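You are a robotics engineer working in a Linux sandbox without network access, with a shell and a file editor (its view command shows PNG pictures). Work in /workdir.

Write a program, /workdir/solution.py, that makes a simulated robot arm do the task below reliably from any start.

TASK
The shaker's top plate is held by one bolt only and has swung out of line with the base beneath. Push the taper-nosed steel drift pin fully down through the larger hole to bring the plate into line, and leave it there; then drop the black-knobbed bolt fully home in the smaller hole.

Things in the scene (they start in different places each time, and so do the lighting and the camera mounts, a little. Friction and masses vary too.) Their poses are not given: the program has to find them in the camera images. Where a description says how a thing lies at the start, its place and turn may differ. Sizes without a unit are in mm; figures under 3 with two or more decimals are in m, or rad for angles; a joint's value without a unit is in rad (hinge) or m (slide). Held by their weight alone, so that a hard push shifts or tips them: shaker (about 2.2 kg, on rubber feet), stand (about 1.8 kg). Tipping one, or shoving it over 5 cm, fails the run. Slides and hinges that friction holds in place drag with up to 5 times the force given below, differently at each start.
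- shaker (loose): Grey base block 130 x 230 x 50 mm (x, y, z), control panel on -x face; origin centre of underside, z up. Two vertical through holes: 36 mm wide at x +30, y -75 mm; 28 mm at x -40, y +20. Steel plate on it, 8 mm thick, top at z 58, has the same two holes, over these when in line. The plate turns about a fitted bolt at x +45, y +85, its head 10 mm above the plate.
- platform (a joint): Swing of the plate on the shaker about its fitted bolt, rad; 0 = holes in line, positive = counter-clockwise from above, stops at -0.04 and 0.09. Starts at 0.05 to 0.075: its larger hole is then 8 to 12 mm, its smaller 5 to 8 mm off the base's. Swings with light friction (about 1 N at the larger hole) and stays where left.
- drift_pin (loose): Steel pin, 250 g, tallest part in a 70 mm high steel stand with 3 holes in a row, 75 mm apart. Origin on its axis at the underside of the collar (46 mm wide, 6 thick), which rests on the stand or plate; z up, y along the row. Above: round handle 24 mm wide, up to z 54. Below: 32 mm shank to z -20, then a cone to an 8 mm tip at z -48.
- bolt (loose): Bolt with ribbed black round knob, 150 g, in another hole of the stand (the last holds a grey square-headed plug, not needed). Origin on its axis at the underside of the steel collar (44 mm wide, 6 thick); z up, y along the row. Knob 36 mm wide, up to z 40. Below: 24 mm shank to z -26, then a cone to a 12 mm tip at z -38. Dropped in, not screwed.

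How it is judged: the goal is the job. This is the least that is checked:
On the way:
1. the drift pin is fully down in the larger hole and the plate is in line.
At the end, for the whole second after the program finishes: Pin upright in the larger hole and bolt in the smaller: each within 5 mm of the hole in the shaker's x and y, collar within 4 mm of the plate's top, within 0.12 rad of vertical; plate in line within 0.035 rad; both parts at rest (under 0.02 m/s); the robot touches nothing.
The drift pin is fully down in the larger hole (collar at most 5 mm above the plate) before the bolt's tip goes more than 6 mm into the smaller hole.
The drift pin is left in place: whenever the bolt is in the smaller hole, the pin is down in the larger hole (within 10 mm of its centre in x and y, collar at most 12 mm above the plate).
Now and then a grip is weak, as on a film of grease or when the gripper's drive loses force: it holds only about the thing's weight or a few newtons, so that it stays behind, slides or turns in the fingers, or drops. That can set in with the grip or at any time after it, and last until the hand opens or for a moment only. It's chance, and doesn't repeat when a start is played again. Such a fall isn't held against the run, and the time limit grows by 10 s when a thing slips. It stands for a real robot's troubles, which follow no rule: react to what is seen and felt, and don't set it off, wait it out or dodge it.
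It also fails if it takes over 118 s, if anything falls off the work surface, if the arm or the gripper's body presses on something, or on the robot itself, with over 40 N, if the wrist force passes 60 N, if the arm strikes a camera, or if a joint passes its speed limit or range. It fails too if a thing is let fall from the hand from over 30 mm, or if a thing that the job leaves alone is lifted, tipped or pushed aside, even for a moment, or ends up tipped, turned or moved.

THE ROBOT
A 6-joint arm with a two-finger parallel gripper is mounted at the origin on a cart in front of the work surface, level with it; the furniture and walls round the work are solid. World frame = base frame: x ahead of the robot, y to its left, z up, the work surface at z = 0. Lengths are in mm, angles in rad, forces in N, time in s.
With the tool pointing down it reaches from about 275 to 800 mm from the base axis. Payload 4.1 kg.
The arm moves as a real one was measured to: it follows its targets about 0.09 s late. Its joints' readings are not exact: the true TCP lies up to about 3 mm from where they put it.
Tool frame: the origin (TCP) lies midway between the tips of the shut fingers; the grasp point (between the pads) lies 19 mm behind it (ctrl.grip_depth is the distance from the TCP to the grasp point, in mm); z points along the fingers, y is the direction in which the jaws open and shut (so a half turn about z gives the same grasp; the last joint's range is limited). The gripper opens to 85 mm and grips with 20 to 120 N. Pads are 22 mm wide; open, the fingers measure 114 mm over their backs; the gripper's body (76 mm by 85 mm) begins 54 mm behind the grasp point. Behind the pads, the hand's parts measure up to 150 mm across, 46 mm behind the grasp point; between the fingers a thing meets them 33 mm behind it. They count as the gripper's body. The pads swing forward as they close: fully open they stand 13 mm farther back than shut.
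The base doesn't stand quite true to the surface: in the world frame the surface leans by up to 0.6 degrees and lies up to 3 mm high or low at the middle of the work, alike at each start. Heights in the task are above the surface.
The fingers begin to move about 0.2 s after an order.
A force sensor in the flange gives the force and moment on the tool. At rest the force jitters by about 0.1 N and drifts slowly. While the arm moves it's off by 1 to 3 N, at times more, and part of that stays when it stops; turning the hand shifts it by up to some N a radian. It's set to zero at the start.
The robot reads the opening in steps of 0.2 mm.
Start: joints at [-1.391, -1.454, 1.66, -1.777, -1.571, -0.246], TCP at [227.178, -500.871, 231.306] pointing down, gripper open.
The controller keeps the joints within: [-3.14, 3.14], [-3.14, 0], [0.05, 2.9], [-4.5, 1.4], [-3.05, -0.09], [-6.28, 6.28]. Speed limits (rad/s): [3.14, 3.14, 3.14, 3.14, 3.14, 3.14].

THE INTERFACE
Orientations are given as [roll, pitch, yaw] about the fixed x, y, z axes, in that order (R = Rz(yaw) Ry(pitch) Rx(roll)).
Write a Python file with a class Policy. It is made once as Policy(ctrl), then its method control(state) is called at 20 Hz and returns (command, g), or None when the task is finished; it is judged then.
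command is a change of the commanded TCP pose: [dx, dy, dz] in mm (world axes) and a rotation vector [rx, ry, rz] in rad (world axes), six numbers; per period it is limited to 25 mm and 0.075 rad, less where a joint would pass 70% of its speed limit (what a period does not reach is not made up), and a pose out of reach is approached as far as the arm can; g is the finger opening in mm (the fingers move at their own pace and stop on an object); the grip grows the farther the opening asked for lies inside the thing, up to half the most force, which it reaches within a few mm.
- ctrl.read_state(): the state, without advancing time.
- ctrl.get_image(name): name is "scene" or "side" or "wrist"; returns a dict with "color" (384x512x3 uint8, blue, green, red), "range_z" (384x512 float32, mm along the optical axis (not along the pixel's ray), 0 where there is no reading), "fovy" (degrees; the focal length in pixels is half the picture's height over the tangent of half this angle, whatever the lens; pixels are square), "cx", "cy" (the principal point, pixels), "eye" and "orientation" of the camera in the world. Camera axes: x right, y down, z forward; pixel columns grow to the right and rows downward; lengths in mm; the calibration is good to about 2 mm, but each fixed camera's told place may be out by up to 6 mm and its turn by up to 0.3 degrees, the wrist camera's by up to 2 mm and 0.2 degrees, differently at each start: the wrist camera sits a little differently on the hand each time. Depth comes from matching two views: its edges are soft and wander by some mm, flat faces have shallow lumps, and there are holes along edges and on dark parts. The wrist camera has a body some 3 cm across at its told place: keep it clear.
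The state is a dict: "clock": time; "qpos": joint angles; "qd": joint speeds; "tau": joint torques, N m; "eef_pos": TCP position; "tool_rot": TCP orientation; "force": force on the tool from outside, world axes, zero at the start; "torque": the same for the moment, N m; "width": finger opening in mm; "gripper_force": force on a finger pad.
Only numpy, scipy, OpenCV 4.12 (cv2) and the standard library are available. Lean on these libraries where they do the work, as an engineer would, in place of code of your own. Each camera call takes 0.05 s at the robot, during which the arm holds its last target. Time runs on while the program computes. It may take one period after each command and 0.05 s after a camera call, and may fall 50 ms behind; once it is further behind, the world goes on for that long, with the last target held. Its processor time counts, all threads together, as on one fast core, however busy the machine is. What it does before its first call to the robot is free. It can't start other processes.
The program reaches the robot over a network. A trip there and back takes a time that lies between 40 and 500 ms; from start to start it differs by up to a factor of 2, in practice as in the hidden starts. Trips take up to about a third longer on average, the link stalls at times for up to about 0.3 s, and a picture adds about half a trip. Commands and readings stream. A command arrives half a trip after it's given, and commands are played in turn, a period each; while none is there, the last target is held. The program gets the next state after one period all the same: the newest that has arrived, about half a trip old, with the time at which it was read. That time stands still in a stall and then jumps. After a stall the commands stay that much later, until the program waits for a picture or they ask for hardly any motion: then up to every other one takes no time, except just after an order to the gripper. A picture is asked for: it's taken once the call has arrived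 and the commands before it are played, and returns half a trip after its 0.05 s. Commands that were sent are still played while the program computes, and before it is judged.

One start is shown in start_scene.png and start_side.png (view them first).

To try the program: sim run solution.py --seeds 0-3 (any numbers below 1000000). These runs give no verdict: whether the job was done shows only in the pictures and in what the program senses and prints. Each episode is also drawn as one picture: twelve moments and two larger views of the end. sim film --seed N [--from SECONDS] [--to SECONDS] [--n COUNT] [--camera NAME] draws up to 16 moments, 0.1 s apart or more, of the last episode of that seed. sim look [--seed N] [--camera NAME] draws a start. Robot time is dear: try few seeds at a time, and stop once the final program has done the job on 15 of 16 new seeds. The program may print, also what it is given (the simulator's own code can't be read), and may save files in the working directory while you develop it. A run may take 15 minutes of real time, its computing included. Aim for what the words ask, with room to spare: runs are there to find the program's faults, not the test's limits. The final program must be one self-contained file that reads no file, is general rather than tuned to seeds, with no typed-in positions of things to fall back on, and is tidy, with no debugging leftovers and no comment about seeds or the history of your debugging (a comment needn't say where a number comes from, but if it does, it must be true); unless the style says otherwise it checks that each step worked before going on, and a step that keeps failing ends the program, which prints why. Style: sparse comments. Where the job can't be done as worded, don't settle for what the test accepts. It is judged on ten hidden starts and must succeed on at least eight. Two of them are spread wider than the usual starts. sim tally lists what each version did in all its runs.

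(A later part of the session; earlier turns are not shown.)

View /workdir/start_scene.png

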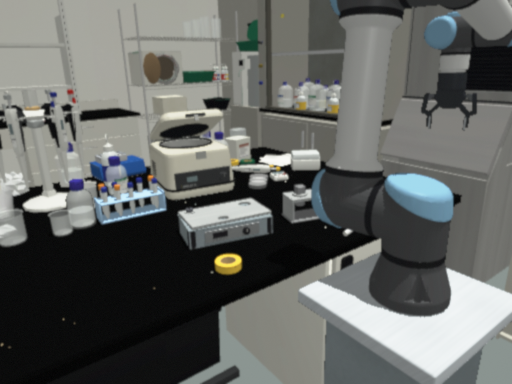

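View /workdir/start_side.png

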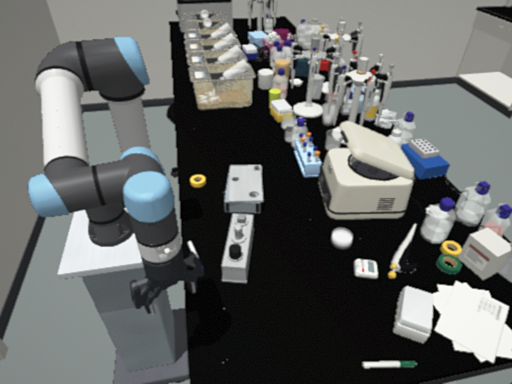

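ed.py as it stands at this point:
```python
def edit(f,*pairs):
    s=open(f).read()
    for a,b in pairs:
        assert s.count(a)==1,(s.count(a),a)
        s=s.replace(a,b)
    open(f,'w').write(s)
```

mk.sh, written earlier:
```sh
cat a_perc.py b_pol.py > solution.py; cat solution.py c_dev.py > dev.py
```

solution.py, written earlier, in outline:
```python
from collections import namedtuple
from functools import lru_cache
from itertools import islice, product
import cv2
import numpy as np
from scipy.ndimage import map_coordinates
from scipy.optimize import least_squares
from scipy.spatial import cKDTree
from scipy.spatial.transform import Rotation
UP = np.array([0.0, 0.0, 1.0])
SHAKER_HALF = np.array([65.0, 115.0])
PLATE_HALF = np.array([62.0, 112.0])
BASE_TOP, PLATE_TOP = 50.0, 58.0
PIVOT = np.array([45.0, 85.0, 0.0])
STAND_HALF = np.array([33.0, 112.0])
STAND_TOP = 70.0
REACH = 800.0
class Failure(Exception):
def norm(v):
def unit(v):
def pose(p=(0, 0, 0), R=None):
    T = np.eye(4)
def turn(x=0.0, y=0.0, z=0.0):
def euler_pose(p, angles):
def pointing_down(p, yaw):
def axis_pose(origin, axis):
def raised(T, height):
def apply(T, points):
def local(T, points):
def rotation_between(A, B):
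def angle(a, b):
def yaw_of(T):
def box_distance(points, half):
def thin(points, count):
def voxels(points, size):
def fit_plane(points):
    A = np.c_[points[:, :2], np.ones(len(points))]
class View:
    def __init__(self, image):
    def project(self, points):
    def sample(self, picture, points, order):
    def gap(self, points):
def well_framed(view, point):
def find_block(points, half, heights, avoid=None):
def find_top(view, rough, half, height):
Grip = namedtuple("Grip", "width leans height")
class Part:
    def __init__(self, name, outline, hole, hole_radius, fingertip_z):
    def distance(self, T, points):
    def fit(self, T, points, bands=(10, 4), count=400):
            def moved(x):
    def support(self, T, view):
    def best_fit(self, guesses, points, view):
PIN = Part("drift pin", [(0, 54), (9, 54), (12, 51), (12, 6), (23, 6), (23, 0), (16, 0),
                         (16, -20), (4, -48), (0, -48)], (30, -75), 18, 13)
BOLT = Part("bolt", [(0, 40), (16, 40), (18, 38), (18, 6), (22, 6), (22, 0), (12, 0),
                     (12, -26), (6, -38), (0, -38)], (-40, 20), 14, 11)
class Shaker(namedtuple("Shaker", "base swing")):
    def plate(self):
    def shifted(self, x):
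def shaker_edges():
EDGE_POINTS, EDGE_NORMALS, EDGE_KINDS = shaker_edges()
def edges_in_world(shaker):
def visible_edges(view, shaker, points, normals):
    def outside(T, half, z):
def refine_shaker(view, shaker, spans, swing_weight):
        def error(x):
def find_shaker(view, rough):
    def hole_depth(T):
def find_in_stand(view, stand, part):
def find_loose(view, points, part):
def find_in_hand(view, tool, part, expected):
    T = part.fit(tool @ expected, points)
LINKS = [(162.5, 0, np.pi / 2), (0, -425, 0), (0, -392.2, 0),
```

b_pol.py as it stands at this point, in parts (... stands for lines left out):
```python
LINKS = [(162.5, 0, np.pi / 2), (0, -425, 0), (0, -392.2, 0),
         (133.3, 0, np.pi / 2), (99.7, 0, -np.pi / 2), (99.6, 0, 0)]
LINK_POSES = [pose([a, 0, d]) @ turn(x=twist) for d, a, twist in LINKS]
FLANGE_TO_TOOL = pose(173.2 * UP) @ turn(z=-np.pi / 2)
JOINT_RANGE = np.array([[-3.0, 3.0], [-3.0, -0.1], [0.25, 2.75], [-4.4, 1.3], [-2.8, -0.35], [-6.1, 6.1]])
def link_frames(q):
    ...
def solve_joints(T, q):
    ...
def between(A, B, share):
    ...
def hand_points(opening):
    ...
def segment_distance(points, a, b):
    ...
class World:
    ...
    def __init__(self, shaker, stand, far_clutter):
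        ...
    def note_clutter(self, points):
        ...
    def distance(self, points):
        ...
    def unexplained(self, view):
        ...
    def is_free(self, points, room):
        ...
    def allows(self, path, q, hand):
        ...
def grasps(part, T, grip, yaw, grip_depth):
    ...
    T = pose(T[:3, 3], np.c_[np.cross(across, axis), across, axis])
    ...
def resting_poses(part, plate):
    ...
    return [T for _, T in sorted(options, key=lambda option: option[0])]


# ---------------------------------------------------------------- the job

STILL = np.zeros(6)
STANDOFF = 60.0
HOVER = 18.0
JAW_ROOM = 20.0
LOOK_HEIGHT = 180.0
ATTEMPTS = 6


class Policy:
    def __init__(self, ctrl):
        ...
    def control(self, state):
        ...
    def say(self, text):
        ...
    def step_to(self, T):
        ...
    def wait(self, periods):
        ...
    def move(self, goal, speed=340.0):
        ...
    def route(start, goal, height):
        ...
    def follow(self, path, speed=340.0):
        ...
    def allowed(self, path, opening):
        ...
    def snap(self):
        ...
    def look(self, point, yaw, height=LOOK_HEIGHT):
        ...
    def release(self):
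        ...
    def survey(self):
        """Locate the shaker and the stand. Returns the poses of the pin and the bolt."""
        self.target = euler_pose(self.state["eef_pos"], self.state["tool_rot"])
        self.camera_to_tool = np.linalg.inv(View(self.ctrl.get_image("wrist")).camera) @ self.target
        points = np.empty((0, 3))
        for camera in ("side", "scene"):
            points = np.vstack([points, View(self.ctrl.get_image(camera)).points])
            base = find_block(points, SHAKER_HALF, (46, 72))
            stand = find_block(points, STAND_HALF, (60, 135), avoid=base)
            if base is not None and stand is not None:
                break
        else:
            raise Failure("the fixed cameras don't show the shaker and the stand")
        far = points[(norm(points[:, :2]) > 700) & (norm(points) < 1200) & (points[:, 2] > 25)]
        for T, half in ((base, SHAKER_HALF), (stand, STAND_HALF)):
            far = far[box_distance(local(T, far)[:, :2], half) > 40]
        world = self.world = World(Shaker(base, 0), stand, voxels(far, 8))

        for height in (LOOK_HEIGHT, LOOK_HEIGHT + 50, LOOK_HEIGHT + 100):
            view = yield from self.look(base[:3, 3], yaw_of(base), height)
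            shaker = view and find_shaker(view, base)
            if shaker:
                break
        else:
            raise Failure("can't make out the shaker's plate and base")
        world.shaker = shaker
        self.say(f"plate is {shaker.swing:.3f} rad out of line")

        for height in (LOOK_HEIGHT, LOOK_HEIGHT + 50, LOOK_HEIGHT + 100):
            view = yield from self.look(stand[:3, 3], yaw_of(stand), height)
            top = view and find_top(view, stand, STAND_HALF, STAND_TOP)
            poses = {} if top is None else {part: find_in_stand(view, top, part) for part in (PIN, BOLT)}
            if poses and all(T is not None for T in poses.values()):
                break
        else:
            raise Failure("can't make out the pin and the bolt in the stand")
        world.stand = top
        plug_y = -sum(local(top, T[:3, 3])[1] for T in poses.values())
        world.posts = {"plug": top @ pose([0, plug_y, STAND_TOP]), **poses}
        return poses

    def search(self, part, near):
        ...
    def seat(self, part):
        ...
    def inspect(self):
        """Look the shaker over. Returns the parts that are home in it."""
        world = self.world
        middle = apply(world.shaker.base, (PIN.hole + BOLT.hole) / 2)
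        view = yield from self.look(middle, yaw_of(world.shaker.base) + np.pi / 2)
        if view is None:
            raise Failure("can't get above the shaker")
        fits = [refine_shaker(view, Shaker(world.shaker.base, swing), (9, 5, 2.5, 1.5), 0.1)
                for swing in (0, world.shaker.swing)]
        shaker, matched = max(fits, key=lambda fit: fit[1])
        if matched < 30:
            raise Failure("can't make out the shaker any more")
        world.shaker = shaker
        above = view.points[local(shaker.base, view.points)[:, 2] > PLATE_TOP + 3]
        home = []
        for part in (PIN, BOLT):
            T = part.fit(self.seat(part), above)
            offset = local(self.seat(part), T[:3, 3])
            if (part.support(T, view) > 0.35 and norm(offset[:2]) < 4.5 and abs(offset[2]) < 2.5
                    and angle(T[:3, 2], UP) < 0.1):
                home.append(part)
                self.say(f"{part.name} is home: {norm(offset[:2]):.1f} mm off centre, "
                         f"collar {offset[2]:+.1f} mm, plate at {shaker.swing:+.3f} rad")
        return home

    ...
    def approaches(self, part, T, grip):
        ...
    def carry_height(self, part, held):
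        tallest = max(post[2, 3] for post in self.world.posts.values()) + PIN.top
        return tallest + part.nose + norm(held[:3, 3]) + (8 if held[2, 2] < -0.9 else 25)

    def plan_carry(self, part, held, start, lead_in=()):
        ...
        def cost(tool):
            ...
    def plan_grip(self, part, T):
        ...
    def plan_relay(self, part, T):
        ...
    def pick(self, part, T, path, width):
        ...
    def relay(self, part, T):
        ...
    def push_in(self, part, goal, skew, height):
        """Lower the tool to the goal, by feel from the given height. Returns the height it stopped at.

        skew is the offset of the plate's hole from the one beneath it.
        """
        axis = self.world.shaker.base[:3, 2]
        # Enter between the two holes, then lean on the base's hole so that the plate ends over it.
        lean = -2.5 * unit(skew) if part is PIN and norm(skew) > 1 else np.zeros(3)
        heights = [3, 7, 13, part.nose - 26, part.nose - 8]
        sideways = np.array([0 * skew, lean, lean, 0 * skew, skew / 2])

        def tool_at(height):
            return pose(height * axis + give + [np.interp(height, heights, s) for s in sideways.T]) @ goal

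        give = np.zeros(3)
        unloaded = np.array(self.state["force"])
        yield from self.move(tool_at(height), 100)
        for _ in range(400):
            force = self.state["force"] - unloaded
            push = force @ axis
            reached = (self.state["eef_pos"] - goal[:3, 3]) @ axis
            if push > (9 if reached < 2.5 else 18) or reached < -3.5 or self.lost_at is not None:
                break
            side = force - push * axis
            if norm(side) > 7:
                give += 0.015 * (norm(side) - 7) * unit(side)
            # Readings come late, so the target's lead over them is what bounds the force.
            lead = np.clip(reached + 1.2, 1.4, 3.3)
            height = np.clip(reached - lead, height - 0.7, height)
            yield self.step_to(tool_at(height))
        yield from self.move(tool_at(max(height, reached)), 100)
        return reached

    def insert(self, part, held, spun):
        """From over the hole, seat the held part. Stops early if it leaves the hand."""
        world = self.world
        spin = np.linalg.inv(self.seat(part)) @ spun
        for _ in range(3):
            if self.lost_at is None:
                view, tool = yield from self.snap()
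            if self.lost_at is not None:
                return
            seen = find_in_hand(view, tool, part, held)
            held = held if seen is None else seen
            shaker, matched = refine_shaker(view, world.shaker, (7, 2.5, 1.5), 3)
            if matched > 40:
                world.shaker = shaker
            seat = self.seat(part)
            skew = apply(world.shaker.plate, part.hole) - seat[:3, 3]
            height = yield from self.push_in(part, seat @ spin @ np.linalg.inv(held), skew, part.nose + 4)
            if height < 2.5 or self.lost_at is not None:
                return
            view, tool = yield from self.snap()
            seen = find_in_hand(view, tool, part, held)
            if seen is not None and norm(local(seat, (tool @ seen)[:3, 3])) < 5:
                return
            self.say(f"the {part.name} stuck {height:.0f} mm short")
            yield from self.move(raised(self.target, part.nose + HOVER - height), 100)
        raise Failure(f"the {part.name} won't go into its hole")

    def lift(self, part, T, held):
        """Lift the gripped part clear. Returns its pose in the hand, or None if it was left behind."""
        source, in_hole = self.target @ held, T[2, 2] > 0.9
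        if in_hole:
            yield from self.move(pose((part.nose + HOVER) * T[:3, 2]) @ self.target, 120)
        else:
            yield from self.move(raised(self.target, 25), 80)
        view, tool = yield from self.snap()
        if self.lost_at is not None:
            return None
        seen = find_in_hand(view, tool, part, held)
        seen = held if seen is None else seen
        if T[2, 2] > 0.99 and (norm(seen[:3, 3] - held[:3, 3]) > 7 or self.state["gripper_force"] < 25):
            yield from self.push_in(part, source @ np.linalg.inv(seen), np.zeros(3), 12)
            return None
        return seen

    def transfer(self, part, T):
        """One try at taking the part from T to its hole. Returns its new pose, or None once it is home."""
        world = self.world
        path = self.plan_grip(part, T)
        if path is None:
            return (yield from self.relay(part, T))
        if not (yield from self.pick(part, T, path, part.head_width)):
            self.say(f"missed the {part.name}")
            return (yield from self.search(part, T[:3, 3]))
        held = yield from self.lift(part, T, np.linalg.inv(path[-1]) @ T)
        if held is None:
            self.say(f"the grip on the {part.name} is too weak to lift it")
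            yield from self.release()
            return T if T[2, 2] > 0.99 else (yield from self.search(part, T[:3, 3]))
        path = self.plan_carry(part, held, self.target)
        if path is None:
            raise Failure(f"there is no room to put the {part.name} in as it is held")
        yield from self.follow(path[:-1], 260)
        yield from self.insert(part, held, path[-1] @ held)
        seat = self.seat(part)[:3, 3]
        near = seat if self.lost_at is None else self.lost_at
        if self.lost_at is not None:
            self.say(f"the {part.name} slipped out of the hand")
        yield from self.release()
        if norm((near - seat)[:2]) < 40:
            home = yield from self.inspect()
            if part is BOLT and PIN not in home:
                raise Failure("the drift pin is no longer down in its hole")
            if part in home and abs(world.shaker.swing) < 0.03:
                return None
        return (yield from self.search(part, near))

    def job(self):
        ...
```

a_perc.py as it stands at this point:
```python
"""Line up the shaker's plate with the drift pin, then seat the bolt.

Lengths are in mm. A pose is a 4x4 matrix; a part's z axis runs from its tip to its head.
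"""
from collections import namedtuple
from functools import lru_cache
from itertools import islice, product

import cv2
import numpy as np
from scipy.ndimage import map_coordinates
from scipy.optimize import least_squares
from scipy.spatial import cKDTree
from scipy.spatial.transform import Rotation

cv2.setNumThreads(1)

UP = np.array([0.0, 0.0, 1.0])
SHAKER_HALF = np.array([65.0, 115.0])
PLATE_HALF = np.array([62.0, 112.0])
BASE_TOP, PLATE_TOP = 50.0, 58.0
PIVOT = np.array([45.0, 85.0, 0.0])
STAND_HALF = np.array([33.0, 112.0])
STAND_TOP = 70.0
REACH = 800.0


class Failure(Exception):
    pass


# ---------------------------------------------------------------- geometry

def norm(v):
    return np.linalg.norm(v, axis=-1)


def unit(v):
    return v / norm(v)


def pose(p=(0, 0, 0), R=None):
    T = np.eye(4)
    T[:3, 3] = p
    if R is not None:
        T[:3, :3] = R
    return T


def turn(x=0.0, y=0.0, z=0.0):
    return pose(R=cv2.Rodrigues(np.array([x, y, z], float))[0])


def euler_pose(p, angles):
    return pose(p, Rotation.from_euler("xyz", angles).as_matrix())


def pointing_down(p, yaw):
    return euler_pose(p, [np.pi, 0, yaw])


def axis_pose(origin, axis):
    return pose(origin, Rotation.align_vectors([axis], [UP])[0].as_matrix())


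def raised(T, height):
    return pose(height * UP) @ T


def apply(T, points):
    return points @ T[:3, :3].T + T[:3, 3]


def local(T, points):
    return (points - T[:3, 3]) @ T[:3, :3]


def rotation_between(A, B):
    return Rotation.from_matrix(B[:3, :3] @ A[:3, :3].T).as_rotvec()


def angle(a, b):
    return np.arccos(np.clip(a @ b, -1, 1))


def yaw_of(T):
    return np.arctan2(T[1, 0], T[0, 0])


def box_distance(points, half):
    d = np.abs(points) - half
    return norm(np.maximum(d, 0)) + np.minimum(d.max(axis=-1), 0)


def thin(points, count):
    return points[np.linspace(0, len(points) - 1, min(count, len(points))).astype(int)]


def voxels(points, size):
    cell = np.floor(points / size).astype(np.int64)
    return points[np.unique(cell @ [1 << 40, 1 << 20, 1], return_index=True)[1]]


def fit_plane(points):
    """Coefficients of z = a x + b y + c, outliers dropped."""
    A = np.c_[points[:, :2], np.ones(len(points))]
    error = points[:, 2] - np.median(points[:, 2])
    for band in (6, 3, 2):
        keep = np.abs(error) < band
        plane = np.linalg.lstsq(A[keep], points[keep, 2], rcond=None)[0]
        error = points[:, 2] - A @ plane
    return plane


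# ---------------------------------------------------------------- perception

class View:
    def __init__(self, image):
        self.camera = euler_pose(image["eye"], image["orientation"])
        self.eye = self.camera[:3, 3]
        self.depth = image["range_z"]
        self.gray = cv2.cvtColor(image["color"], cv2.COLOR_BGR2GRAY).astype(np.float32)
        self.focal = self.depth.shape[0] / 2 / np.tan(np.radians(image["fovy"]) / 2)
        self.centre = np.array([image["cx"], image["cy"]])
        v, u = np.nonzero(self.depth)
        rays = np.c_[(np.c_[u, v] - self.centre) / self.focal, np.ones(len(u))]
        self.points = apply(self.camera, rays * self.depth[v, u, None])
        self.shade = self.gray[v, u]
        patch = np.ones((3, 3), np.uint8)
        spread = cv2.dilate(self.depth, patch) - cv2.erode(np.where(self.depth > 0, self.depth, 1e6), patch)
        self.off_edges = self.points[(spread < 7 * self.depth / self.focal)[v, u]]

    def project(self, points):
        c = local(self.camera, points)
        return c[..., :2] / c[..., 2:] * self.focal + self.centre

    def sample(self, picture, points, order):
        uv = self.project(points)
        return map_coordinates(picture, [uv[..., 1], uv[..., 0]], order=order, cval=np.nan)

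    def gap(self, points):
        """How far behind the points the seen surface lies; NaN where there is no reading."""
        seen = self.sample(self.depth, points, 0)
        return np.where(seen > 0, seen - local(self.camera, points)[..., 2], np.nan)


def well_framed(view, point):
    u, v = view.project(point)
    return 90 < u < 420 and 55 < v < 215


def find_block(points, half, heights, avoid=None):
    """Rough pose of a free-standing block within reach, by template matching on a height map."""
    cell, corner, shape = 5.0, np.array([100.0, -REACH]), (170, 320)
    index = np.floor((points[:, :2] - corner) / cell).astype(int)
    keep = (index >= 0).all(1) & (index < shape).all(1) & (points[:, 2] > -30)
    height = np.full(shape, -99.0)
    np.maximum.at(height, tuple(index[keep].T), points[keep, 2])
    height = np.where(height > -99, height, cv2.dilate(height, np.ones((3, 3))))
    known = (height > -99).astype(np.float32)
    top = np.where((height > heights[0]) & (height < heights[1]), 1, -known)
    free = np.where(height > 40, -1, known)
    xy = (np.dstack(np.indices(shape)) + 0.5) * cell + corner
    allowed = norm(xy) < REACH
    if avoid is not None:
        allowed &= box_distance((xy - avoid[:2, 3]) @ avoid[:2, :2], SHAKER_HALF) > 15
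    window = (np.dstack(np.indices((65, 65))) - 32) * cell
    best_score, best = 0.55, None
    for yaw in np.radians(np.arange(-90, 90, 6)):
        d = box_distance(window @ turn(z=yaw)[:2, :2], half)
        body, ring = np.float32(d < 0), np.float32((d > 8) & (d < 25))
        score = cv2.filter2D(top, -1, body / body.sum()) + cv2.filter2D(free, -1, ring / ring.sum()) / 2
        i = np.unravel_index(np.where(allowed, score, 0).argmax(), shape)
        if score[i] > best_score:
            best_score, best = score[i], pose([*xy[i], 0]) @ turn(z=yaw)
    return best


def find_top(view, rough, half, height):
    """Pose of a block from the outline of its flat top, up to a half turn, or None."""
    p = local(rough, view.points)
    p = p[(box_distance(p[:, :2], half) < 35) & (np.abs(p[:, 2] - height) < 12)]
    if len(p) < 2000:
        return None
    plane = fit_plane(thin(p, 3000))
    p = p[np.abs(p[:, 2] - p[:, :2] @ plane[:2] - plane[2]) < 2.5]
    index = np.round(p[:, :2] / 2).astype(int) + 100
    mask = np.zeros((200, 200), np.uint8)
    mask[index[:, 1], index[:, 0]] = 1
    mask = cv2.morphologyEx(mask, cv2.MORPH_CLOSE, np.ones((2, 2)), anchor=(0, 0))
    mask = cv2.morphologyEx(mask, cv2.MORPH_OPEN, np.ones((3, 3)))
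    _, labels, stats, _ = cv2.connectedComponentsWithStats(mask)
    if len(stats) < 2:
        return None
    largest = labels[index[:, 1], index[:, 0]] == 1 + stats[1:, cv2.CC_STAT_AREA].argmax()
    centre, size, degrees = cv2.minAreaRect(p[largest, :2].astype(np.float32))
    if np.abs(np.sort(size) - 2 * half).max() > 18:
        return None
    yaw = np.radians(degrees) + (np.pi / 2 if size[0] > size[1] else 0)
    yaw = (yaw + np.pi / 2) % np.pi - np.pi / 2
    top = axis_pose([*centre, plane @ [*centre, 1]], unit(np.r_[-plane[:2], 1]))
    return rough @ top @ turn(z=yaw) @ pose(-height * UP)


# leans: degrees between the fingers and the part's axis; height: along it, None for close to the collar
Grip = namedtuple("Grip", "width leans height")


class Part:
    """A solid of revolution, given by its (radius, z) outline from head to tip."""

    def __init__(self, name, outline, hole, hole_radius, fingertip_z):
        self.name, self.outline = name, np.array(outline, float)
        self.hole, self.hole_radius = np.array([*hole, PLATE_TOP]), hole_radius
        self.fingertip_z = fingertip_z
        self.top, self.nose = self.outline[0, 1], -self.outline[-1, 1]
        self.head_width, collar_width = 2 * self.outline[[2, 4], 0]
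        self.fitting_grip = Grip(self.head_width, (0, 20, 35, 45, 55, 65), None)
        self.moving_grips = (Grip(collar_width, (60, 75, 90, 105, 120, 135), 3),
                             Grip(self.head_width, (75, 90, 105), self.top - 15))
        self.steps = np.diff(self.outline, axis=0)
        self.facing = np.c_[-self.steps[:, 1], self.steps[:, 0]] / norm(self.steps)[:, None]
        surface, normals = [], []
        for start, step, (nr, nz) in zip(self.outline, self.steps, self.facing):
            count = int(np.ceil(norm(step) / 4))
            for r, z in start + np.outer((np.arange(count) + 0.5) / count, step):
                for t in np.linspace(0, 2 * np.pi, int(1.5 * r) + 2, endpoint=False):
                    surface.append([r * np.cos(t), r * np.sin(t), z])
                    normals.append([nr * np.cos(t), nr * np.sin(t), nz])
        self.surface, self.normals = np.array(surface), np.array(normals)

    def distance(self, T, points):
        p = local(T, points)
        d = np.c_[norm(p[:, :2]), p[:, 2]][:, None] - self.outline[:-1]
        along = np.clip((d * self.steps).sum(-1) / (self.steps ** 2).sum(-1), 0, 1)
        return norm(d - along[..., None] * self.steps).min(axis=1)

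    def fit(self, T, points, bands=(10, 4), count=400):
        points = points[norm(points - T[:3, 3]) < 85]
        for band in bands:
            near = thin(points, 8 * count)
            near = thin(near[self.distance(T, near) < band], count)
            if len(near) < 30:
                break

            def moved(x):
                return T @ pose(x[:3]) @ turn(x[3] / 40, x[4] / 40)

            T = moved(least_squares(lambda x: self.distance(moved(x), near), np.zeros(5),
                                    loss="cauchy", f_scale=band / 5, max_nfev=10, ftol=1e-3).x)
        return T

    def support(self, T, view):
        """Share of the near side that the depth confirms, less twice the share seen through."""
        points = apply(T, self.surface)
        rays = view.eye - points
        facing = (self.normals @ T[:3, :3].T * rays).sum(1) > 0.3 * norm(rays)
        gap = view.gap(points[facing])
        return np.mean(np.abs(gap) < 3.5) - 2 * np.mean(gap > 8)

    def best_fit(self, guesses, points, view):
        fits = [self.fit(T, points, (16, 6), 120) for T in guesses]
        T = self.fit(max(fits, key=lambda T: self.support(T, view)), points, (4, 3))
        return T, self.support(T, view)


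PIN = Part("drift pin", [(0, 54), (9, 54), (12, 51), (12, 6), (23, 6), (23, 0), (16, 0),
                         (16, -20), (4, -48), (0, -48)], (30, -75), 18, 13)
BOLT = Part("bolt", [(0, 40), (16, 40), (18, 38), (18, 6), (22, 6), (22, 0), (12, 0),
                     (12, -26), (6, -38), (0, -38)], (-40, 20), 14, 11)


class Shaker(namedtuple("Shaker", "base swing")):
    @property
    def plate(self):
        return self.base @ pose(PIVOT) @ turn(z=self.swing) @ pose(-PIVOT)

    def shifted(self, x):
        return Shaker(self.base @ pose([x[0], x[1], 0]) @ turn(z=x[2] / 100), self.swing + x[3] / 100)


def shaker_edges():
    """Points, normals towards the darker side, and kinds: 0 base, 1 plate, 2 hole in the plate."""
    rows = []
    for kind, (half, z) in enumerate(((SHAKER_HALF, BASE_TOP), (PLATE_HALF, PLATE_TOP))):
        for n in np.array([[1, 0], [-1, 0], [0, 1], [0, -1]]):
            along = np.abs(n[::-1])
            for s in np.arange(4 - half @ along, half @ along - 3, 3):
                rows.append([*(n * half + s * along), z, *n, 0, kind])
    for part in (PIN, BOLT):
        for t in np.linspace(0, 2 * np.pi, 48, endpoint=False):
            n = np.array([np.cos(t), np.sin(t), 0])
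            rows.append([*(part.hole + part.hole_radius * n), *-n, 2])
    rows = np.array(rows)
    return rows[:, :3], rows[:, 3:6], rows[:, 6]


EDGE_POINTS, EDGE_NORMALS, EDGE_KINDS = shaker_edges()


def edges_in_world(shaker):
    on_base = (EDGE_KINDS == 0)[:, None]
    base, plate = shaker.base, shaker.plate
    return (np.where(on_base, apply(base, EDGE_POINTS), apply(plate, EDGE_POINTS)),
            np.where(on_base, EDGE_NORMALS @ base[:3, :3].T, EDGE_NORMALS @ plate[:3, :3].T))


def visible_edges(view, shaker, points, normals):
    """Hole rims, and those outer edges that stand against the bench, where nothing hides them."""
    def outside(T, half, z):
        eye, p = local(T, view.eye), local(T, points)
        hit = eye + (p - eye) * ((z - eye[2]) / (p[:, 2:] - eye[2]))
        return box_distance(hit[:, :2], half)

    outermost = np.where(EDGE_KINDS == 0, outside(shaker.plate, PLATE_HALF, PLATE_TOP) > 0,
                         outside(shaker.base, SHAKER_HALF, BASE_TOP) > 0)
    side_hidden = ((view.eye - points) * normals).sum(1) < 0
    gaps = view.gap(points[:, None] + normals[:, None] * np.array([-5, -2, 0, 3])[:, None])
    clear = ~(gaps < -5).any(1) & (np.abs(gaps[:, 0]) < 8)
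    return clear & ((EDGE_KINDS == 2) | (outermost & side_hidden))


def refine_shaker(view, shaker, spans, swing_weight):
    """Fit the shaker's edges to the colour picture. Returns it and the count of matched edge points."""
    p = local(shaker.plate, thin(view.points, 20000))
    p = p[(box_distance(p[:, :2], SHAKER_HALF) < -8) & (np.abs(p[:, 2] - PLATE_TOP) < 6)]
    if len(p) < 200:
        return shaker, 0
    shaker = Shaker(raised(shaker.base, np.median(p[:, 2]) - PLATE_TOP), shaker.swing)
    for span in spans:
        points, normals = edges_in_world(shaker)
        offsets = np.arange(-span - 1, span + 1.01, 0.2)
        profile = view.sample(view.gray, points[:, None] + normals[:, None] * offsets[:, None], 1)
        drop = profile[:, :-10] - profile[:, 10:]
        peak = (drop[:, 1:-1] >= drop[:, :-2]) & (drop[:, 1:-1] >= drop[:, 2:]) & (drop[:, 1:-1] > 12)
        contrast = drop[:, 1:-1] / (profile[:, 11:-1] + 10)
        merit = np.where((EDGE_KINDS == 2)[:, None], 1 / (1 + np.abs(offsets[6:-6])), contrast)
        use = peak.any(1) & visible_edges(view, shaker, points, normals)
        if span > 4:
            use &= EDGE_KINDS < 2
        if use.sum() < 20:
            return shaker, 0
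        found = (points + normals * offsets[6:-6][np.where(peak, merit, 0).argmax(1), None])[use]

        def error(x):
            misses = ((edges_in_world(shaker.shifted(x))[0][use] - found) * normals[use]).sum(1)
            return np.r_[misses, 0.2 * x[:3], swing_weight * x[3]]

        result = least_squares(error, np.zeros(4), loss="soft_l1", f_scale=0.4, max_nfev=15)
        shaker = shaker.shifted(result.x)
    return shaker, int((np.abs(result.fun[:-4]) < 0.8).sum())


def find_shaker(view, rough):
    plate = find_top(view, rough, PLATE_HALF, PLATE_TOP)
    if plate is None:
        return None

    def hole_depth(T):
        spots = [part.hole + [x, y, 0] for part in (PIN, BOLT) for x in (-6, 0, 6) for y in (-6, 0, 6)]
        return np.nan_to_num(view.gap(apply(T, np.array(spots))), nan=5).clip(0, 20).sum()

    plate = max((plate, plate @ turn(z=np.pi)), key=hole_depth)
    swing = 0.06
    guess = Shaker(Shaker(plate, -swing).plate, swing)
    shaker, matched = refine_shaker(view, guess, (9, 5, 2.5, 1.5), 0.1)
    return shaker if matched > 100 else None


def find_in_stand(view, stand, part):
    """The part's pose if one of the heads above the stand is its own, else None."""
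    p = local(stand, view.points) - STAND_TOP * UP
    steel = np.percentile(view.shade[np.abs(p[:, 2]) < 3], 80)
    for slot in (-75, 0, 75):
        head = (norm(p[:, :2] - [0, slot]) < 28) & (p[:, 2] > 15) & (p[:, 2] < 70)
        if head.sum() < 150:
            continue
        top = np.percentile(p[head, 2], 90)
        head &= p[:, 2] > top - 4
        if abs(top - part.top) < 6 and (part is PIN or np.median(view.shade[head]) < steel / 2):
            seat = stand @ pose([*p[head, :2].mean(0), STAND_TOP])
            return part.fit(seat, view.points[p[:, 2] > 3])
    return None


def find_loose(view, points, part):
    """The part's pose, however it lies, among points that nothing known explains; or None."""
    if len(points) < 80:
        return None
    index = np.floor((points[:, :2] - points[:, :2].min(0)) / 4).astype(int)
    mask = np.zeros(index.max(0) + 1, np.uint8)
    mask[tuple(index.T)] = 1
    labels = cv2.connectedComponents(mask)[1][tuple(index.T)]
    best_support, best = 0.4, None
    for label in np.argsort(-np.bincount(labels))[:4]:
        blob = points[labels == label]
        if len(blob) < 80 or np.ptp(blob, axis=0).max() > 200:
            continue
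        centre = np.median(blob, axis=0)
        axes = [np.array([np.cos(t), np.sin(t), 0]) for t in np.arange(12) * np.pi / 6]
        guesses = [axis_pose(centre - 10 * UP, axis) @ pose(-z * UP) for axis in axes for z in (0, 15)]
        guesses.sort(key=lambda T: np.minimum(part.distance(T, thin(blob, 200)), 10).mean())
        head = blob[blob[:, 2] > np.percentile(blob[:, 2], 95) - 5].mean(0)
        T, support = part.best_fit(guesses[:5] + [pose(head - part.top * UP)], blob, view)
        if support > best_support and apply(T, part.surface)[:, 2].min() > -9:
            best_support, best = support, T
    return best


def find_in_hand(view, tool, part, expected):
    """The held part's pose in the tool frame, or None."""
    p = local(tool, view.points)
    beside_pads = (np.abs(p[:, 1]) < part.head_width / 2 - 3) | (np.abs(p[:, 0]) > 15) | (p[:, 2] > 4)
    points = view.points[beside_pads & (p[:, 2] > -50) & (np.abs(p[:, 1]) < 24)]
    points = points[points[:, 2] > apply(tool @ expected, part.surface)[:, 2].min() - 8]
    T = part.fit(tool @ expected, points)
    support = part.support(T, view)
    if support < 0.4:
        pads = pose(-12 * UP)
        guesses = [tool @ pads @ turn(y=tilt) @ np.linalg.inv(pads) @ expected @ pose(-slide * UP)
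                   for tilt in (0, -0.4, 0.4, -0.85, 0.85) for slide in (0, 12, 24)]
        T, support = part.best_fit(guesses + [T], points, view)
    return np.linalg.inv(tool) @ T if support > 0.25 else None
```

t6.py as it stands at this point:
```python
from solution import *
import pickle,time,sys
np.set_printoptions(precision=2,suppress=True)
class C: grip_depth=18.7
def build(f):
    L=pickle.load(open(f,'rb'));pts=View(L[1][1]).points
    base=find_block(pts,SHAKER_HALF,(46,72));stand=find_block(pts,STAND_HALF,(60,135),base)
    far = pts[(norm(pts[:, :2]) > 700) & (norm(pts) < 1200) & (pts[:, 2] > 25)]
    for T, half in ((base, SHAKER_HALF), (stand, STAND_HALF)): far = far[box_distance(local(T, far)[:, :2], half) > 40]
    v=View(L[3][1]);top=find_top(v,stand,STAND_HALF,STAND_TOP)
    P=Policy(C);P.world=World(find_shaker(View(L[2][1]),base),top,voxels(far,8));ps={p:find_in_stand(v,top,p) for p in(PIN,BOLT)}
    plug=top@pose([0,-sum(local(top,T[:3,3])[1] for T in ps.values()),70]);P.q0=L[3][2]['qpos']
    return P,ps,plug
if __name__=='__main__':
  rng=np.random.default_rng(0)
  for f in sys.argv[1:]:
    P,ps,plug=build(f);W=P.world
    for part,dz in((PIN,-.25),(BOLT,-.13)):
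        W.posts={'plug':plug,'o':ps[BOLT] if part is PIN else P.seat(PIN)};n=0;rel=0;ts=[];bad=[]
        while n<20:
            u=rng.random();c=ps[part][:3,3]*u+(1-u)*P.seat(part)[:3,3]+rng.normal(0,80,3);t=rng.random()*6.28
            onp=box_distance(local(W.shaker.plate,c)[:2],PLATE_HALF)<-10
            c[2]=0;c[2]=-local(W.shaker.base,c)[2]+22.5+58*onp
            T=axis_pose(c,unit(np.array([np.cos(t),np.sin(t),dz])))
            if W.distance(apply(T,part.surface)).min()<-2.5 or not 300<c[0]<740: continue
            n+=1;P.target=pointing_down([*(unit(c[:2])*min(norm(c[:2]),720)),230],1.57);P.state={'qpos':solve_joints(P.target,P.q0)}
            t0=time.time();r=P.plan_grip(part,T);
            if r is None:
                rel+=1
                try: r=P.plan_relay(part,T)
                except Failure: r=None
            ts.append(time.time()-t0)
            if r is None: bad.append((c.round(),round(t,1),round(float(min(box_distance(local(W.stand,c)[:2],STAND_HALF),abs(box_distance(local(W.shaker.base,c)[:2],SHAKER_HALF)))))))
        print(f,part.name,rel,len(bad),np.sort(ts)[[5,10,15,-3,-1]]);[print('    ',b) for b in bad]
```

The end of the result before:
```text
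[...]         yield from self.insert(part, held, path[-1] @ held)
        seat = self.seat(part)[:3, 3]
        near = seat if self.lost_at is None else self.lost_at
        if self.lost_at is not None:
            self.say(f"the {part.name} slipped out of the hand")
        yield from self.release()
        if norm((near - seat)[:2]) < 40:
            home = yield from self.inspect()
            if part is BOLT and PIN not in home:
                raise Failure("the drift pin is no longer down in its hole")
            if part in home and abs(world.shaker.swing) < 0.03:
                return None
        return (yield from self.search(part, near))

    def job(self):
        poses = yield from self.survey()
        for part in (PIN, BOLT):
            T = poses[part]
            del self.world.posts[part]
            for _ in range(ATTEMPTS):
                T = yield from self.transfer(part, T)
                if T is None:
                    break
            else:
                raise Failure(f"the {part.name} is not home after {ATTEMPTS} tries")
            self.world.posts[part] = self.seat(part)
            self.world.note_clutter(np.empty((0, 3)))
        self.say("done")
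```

```bash
cd /workdir; python3 - <<'E'
from ed import edit
s=open('b_pol.py').read()
a=s.index("    def insert(");b=s.index("    def lift(")
s=s[:a]+'''    def insert(self, part, held):
        """Carry the held part to its hole and seat it. Stops early if it leaves the hand."""
        world = self.world
        for _ in range(4):
            path = self.plan_carry(part, held, self.target)
            if path is None:
                raise Failure(f"there is no room to put the {part.name} in as it is held")
            spin = np.linalg.inv(self.seat(part)) @ path[-1] @ held
            yield from self.follow(path[:-1], 260)
            if self.lost_at is None:
                view, tool = yield from self.snap()
            if self.lost_at is not None:
                return
            seen = find_in_hand(view, tool, part, held)
            before, held = held, held if seen is None else seen
            if angle(held[:3, 2], before[:3, 2]) > 0.2:
                self.say(f"the {part.name} has turned in the fingers")
                continue
            shaker, matched = refine_shaker(view, world.shaker, (7, 2.5, 1.5), 3)
            if matched > 40:
                world.shaker = shaker
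            seat = self.seat(part)
            skew = apply(world.shaker.plate, part.hole) - seat[:3, 3]
            height = yield from self.push_in(part, seat @ spin @ np.linalg.inv(held), skew,
                                             part.nose + (HOVER if seen is None else 4))
            if height < 2.5 or self.lost_at is not None:
                return
            view, tool = yield from self.snap()
            seen = find_in_hand(view, tool, part, held)
            if seen is not None and norm(local(seat, (tool @ seen)[:3, 3])) < 5:
                return
            self.say(f"the {part.name} stuck {height:.0f} mm short")
            held = held if seen is None else seen
        raise Failure(f"the {part.name} won't go into its hole")

'''+s[b:]
open('b_pol.py','w').write(s)
edit('b_pol.py',
("""        path = self.plan_carry(part, held, self.target)
        if path is None:
            raise Failure(f"there is no room to put the {part.name} in as it is held")
        yield from self.follow(path[:-1], 260)
        yield from self.insert(part, held, path[-1] @ held)
""","""        yield from self.insert(part, held)
"""),
("HOVER = 18.0","HOVER = 30.0"),
("pose((part.nose + HOVER) * T[:3, 2])","pose((part.nose + 15) * T[:3, 2])"),
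("(8 if held[2, 2] < -0.9 else 25)","(14 if held[2, 2] < -0.9 else 25)"),
("-2.5 * unit(skew)","-3 * unit(skew)"),
("""for camera in ("side", "scene"):""","""for camera, least_score in (("side", 0.9), ("scene", 0.55)):"""),
("(46, 72))","(46, 72), least_score)"),("(60, 135), avoid","(60, 135), least_score, avoid"),
("""        world = self.world
        path = self.plan_grip(part, T)""","""        path = self.plan_grip(part, T)"""),
("if part in home and abs(world.shaker.swing)","if part in home and abs(self.world.shaker.swing)"),
)
edit('a_perc.py',("heights, avoid=None)","heights, least_score, avoid=None)"),("0.55, None","least_score, None"))
edit('t6.py',("(46,72))","(46,72),.9)"),("(60,135),base","(60,135),.9,base"))
E
sh mk.sh; sim run dev.py --seeds 10-13
```

```text
seed 10: ran (53.93 s, 0.97 s of it while the program computed)
  peaks (forces smoothed over 0.04 s; joint_speed as a share of its limit): {'wrist_N': 16.6, 'joint_speed': 0.37}
  printed:
       shaker d [ 2.22 -0.09  0.03] 0.0597 223
      5.5 s  plate is 0.060 rad out of line
       grip 13.91 22.610000000000003 59.0 [ 450.4  -336.37   83.08]
       inhand (array([ 0.51, -2.5 , 13.69]), array([-0.,  0., -1.]), 'exp', array([ 0.,  0., 13.]), np.float64(0.51))
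       inhand (array([ 0.28, -2.22, 13.62]), array([ 0.,  0., -1.]), 'exp', array([ 0.51, -2.5 , 13.69]), np.float64(0.6))
       shaker d [-2.71 -3.22  0.1 ] 0.0596 164
       push 20.2 28.8 h -0.39 side 7.6 z 13.5
       shaker d [-0.03 -0.55 -0.  ] -0.0053 58
       shaker d [-0.17  0.46 -0.03] 0.0117 95
     31.4 s  drift pin is home: 1.0 mm off centre, collar -0.1 mm, plate at +0.012 rad
       inhand (array([ 0.13, -2.81, 11.52]), array([-0.  ,  0.03, -1.  ]), 'exp', array([-0.,  0., 11.]), np.float64(0.62))
       inhand (array([ 0.48, -2.32, 11.56]), array([-0.02,  0.01, -1.  ]), 'exp', array([ 0.13, -2.81, 11.52]), np.float64(0.57))
       shaker d [-0.15  0.29 -0.42] 0.0117 105
       push 42.7 49.6 h -0.26 side 3.6 z 14.4
       shaker d [ 0.55 -0.57  0.49] 0.0082 64
       shaker d [ 0.57 -0.56  0.49] 0.0082 64
     52.4 s  drift pin is home: 0.6 mm off centre, collar -0.1 mm, plate at +0.008 rad
     52.4 s  bolt is home: 1.6 mm off centre, collar -0.1 mm, plate at +0.008 rad
     52.4 s  done
        d/r11.pk 12
seed 11: ran (49.9 s, 0.81 s of it while the program computed)
  peaks (forces smoothed over 0.04 s; joint_speed as a share of its limit): {'wrist_N': 15.74, 'joint_speed': 0.33}
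  printed:
       shaker d [1.58 0.04 0.06] 0.0679 226
      5.3 s  plate is 0.068 rad out of line
       grip 12.47 22.610000000000003 58.6 [450.66 -68.22  83.34]
       inhand (array([ 0.17, -0.55, 13.36]), array([-0.01, -0.  , -1.  ]), 'exp', array([ 0.,  0., 13.]), np.float64(0.55))
       inhand (array([ 0.2 , -0.7 , 13.51]), array([-0.01,  0.  , -1.  ]), 'exp', array([ 0.17, -0.55, 13.36]), np.float64(0.52))
       shaker d [ 0.42 -1.75 -0.11] 0.0656 187
       push 17.3 25.9 h -0.6 side 4.0 z 10.2
       shaker d [ 0.14 -0.5   0.2 ] -0.0032 64
       shaker d [-0.14  0.4   0.17] 0.0108 103
     28.5 s  drift pin is home: 1.2 mm off centre, collar -0.0 mm, plate at +0.011 rad
       inhand (array([ 0.35, -0.74, 11.6 ]), array([-0.02,  0.  , -1.  ]), 'exp', array([ 0.,  0., 11.]), np.float64(0.62))
       inhand (array([ 0.11, -0.66, 11.71]), array([-0.01, -0.  , -1.  ]), 'exp', array([ 0.35, -0.74, 11.6 ]), np.float64(0.57))
       shaker d [-0.02  0.49  0.02] 0.0095 108
       push 38.2 45.5 h -0.76 side 3.3 z 13.3
       shaker d [ 0.07 -0.84  0.02] 0.012 75
       shaker d [-0.06 -0.73  0.02] 0.0132 76
     48.3 s  drift pin is home: 1.2 mm off centre, collar -0.2 mm, plate at +0.013 rad
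     48.3 s  bolt is home: 0.2 mm off centre, collar -0.1 mm, plate at +0.013 rad
     48.3 s  done
        d/r10.pk 12
seed 12: ran (57.68 s, 0.83 s of it while the program computed)
  peaks (forces smoothed over 0.04 s; joint_speed as a share of its limit): {'wrist_N': 17.53, 'joint_speed': 0.39}
  printed:
       shaker d [0.32 1.12 0.05] 0.0808 246
      4.0 s  plate is 0.081 rad out of line
       grip 12.81 22.610000000000003 58.9 [396.62 333.62  84.32]
       inhand (array([ 0.34, -1.09, 13.38]), array([-0.01, -0.  , -1.  ]), 'exp', array([ 0., -0., 13.]), np.float64(0.56))
       inhand (array([ 0.36, -1.47, 13.46]), array([-0.01,  0.01, -1.  ]), 'exp', array([ 0.34, -1.09, 13.38]), np.float64(0.56))
       shaker d [-2.62 -0.13  0.12] 0.0797 180
       push 20.6 29.9 h 0.04 side 7.7 z 12.9
       shaker d [ 0.57 -0.22 -0.11] 0.01 84
       shaker d [ 0.68 -0.34 -0.14] 0.009 82
     32.6 s  drift pin is home: 0.2 mm off centre, collar +0.1 mm, plate at +0.010 rad
       inhand (array([-0.31, -1.48, 11.25]), array([ 0.02,  0.02, -1.  ]), 'exp', array([-0.,  0., 11.]), np.float64(0.56))
       inhand (array([-0.46, -1.34, 11.24]), array([ 0.02,  0.01, -1.  ]), 'exp', array([-0.31, -1.48, 11.25]), np.float64(0.55))
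       shaker d [-0.22 -0.03 -0.07] 0.01 80
       push 45.2 53.2 h 0.18 side 3.9 z 19.6
       shaker d [ 0.34 -0.15  0.12] 0.0118 74
       shaker d [ 0.2  -0.06  0.11] 0.0133 76
     56.1 s  drift pin is home: 0.3 mm off centre, collar +0.1 mm, plate at +0.013 rad
     56.1 s  bolt is home: 1.4 mm off centre, collar -0.1 mm, plate at +0.013 rad
     56.1 s  done
        d/r13.pk 12
seed 13: ran (55.84 s, 0.89 s of it while the program computed)
  peaks (forces smoothed over 0.04 s; joint_speed as a share of its limit): {'wrist_N': 21.21, 'joint_speed': 0.41}
  printed:
       shaker d [ 1.52 -0.71  0.04] 0.065 215
      4.6 s  plate is 0.065 rad out of line
       grip 12.32 22.610000000000003 59.0 [579.51 150.52  84.67]
       inhand (array([-0.41,  0.49, 12.94]), array([ 0.02, -0.01, -1.  ]), 'exp', array([-0., -0., 13.]), np.float64(0.59))
       inhand (array([-0.64, -0.32, 12.85]), array([ 0.02,  0.01, -1.  ]), 'exp', array([-0.41,  0.49, 12.94]), np.float64(0.64))
       shaker d [-0.52  0.79  0.16] 0.0634 171
       push 18.4 28.9 h 0.52 side 7.0 z 21.7
       shaker d [ 0.3  -0.7  -0.09] -0.0055 72
       shaker d [ 0.12  0.54 -0.11] 0.0166 96
     31.7 s  drift pin is home: 1.4 mm off centre, collar -0.1 mm, plate at +0.017 rad
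       inhand (array([ 0.1 , -0.09, 11.13]), array([-0.02,  0.01, -1.  ]), 'exp', array([ 0.,  0., 11.]), np.float64(0.54))
       inhand (array([ 0.16, -0.14, 11.06]), array([-0.02,  0.01, -1.  ]), 'exp', array([ 0.1 , -0.09, 11.13]), np.float64(0.59))
       shaker d [ 0.2  -0.02  0.28] 0.0165 85
       push 42.5 51.0 h 0.23 side 5.2 z 23.0
       shaker d [-0.04 -0.5  -0.21] 0.0161 79
       shaker d [-0.18 -0.39 -0.21] 0.018 80
     54.2 s  drift pin is home: 1.8 mm off centre, collar -0.2 mm, plate at +0.018 rad
     54.2 s  bolt is home: 0.7 mm off centre, collar +0.1 mm, plate at +0.018 rad
     54.2 s  done
        d/r12.pk 12
seed 10 drawn, picture: /workdir/pics/film_14_10.png
seed 11 drawn, picture: /workdir/pics/film_14_11.png
seed 12 drawn, picture: /workdir/pics/film_14_12.png
seed 13 drawn, picture: /workdir/pics/film_14_13.png
4 run
```

```bash
cd /workdir; cat > t7.py <<'E'
import solution as S
from solution import *
from t6 import build
import pickle
E0=S.EDGE_POINTS.copy();crops=[]
for f in(4,5,10,11,12,13):
    L=pickle.load(open(f'd/r{f}.pk','rb'));P,_,_=build(f'd/r{f}.pk');row=[]
    for b in(0,.3,.5):
        S.EDGE_POINTS=E0+b*S.EDGE_NORMALS
        sh,m=refine_shaker(View(L[2][1]),P.world.shaker,(5,2.5,1.5),.1)
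        s2,m2=max((refine_shaker(View(L[7][1]),Shaker(sh.base,w),(9,5,2.5,1.5),.1) for w in(0,.06)),key=lambda x:x[1])
        row.append((round(sh.swing,4),m,round(s2.swing,4),m2))
    S.EDGE_POINTS=E0;print(f,row)
    v=View(L[7][1]);g=np.mgrid[-120:60:.3,-75:75:.3];pts=apply(s2.base,np.dstack([g[1],g[0],0*g[0]+54]))
    crops.append(np.nan_to_num(v.sample(v.gray,pts,3))[::-1])
cv2.imwrite('m.png',np.vstack([np.hstack(crops[:3]),np.hstack(crops[3:])]))
E
python3 t7.py
```

View /workdir/m.png

```text
4 [(np.float64(0.0741), 238, np.float64(0.0093), 92), (np.float64(0.0699), 243, np.float64(0.0059), 108), (np.float64(0.0673), 235, np.float64(0.0044), 119)]
5 [(np.float64(0.0672), 238, np.float64(-0.0072), 69), (np.float64(0.0631), 241, np.float64(0.0058), 81), (np.float64(0.0604), 239, np.float64(0.0077), 133)]
10 [(np.float64(0.0679), 226, np.float64(0.0105), 102), (np.float64(0.0648), 248, np.float64(0.0071), 123), (np.float64(0.0623), 247, np.float64(0.0051), 128)]
11 [(np.float64(0.0597), 223, np.float64(0.0069), 78), (np.float64(0.056), 228, np.float64(0.0028), 85), (np.float64(0.0534), 224, np.float64(-0.006), 74)]
12 [(np.float64(0.065), 216, np.float64(0.0109), 91), (np.float64(0.0616), 216, np.float64(0.0172), 111), (np.float64(0.0594), 209, np.float64(-0.0088), 91)]
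13 [(np.float64(0.0809), 246, np.float64(-0.0164), 84), (np.float64(0.077), 244, np.float64(-0.0122), 96), (np.float64(0.0744), 238, np.float64(0.0045), 104)]
[ WARN:0@11.319] global loadsave.cpp:1063 imwrite_ Unsupported depth image for selected encoder is fallbacked to CV_8U.
```

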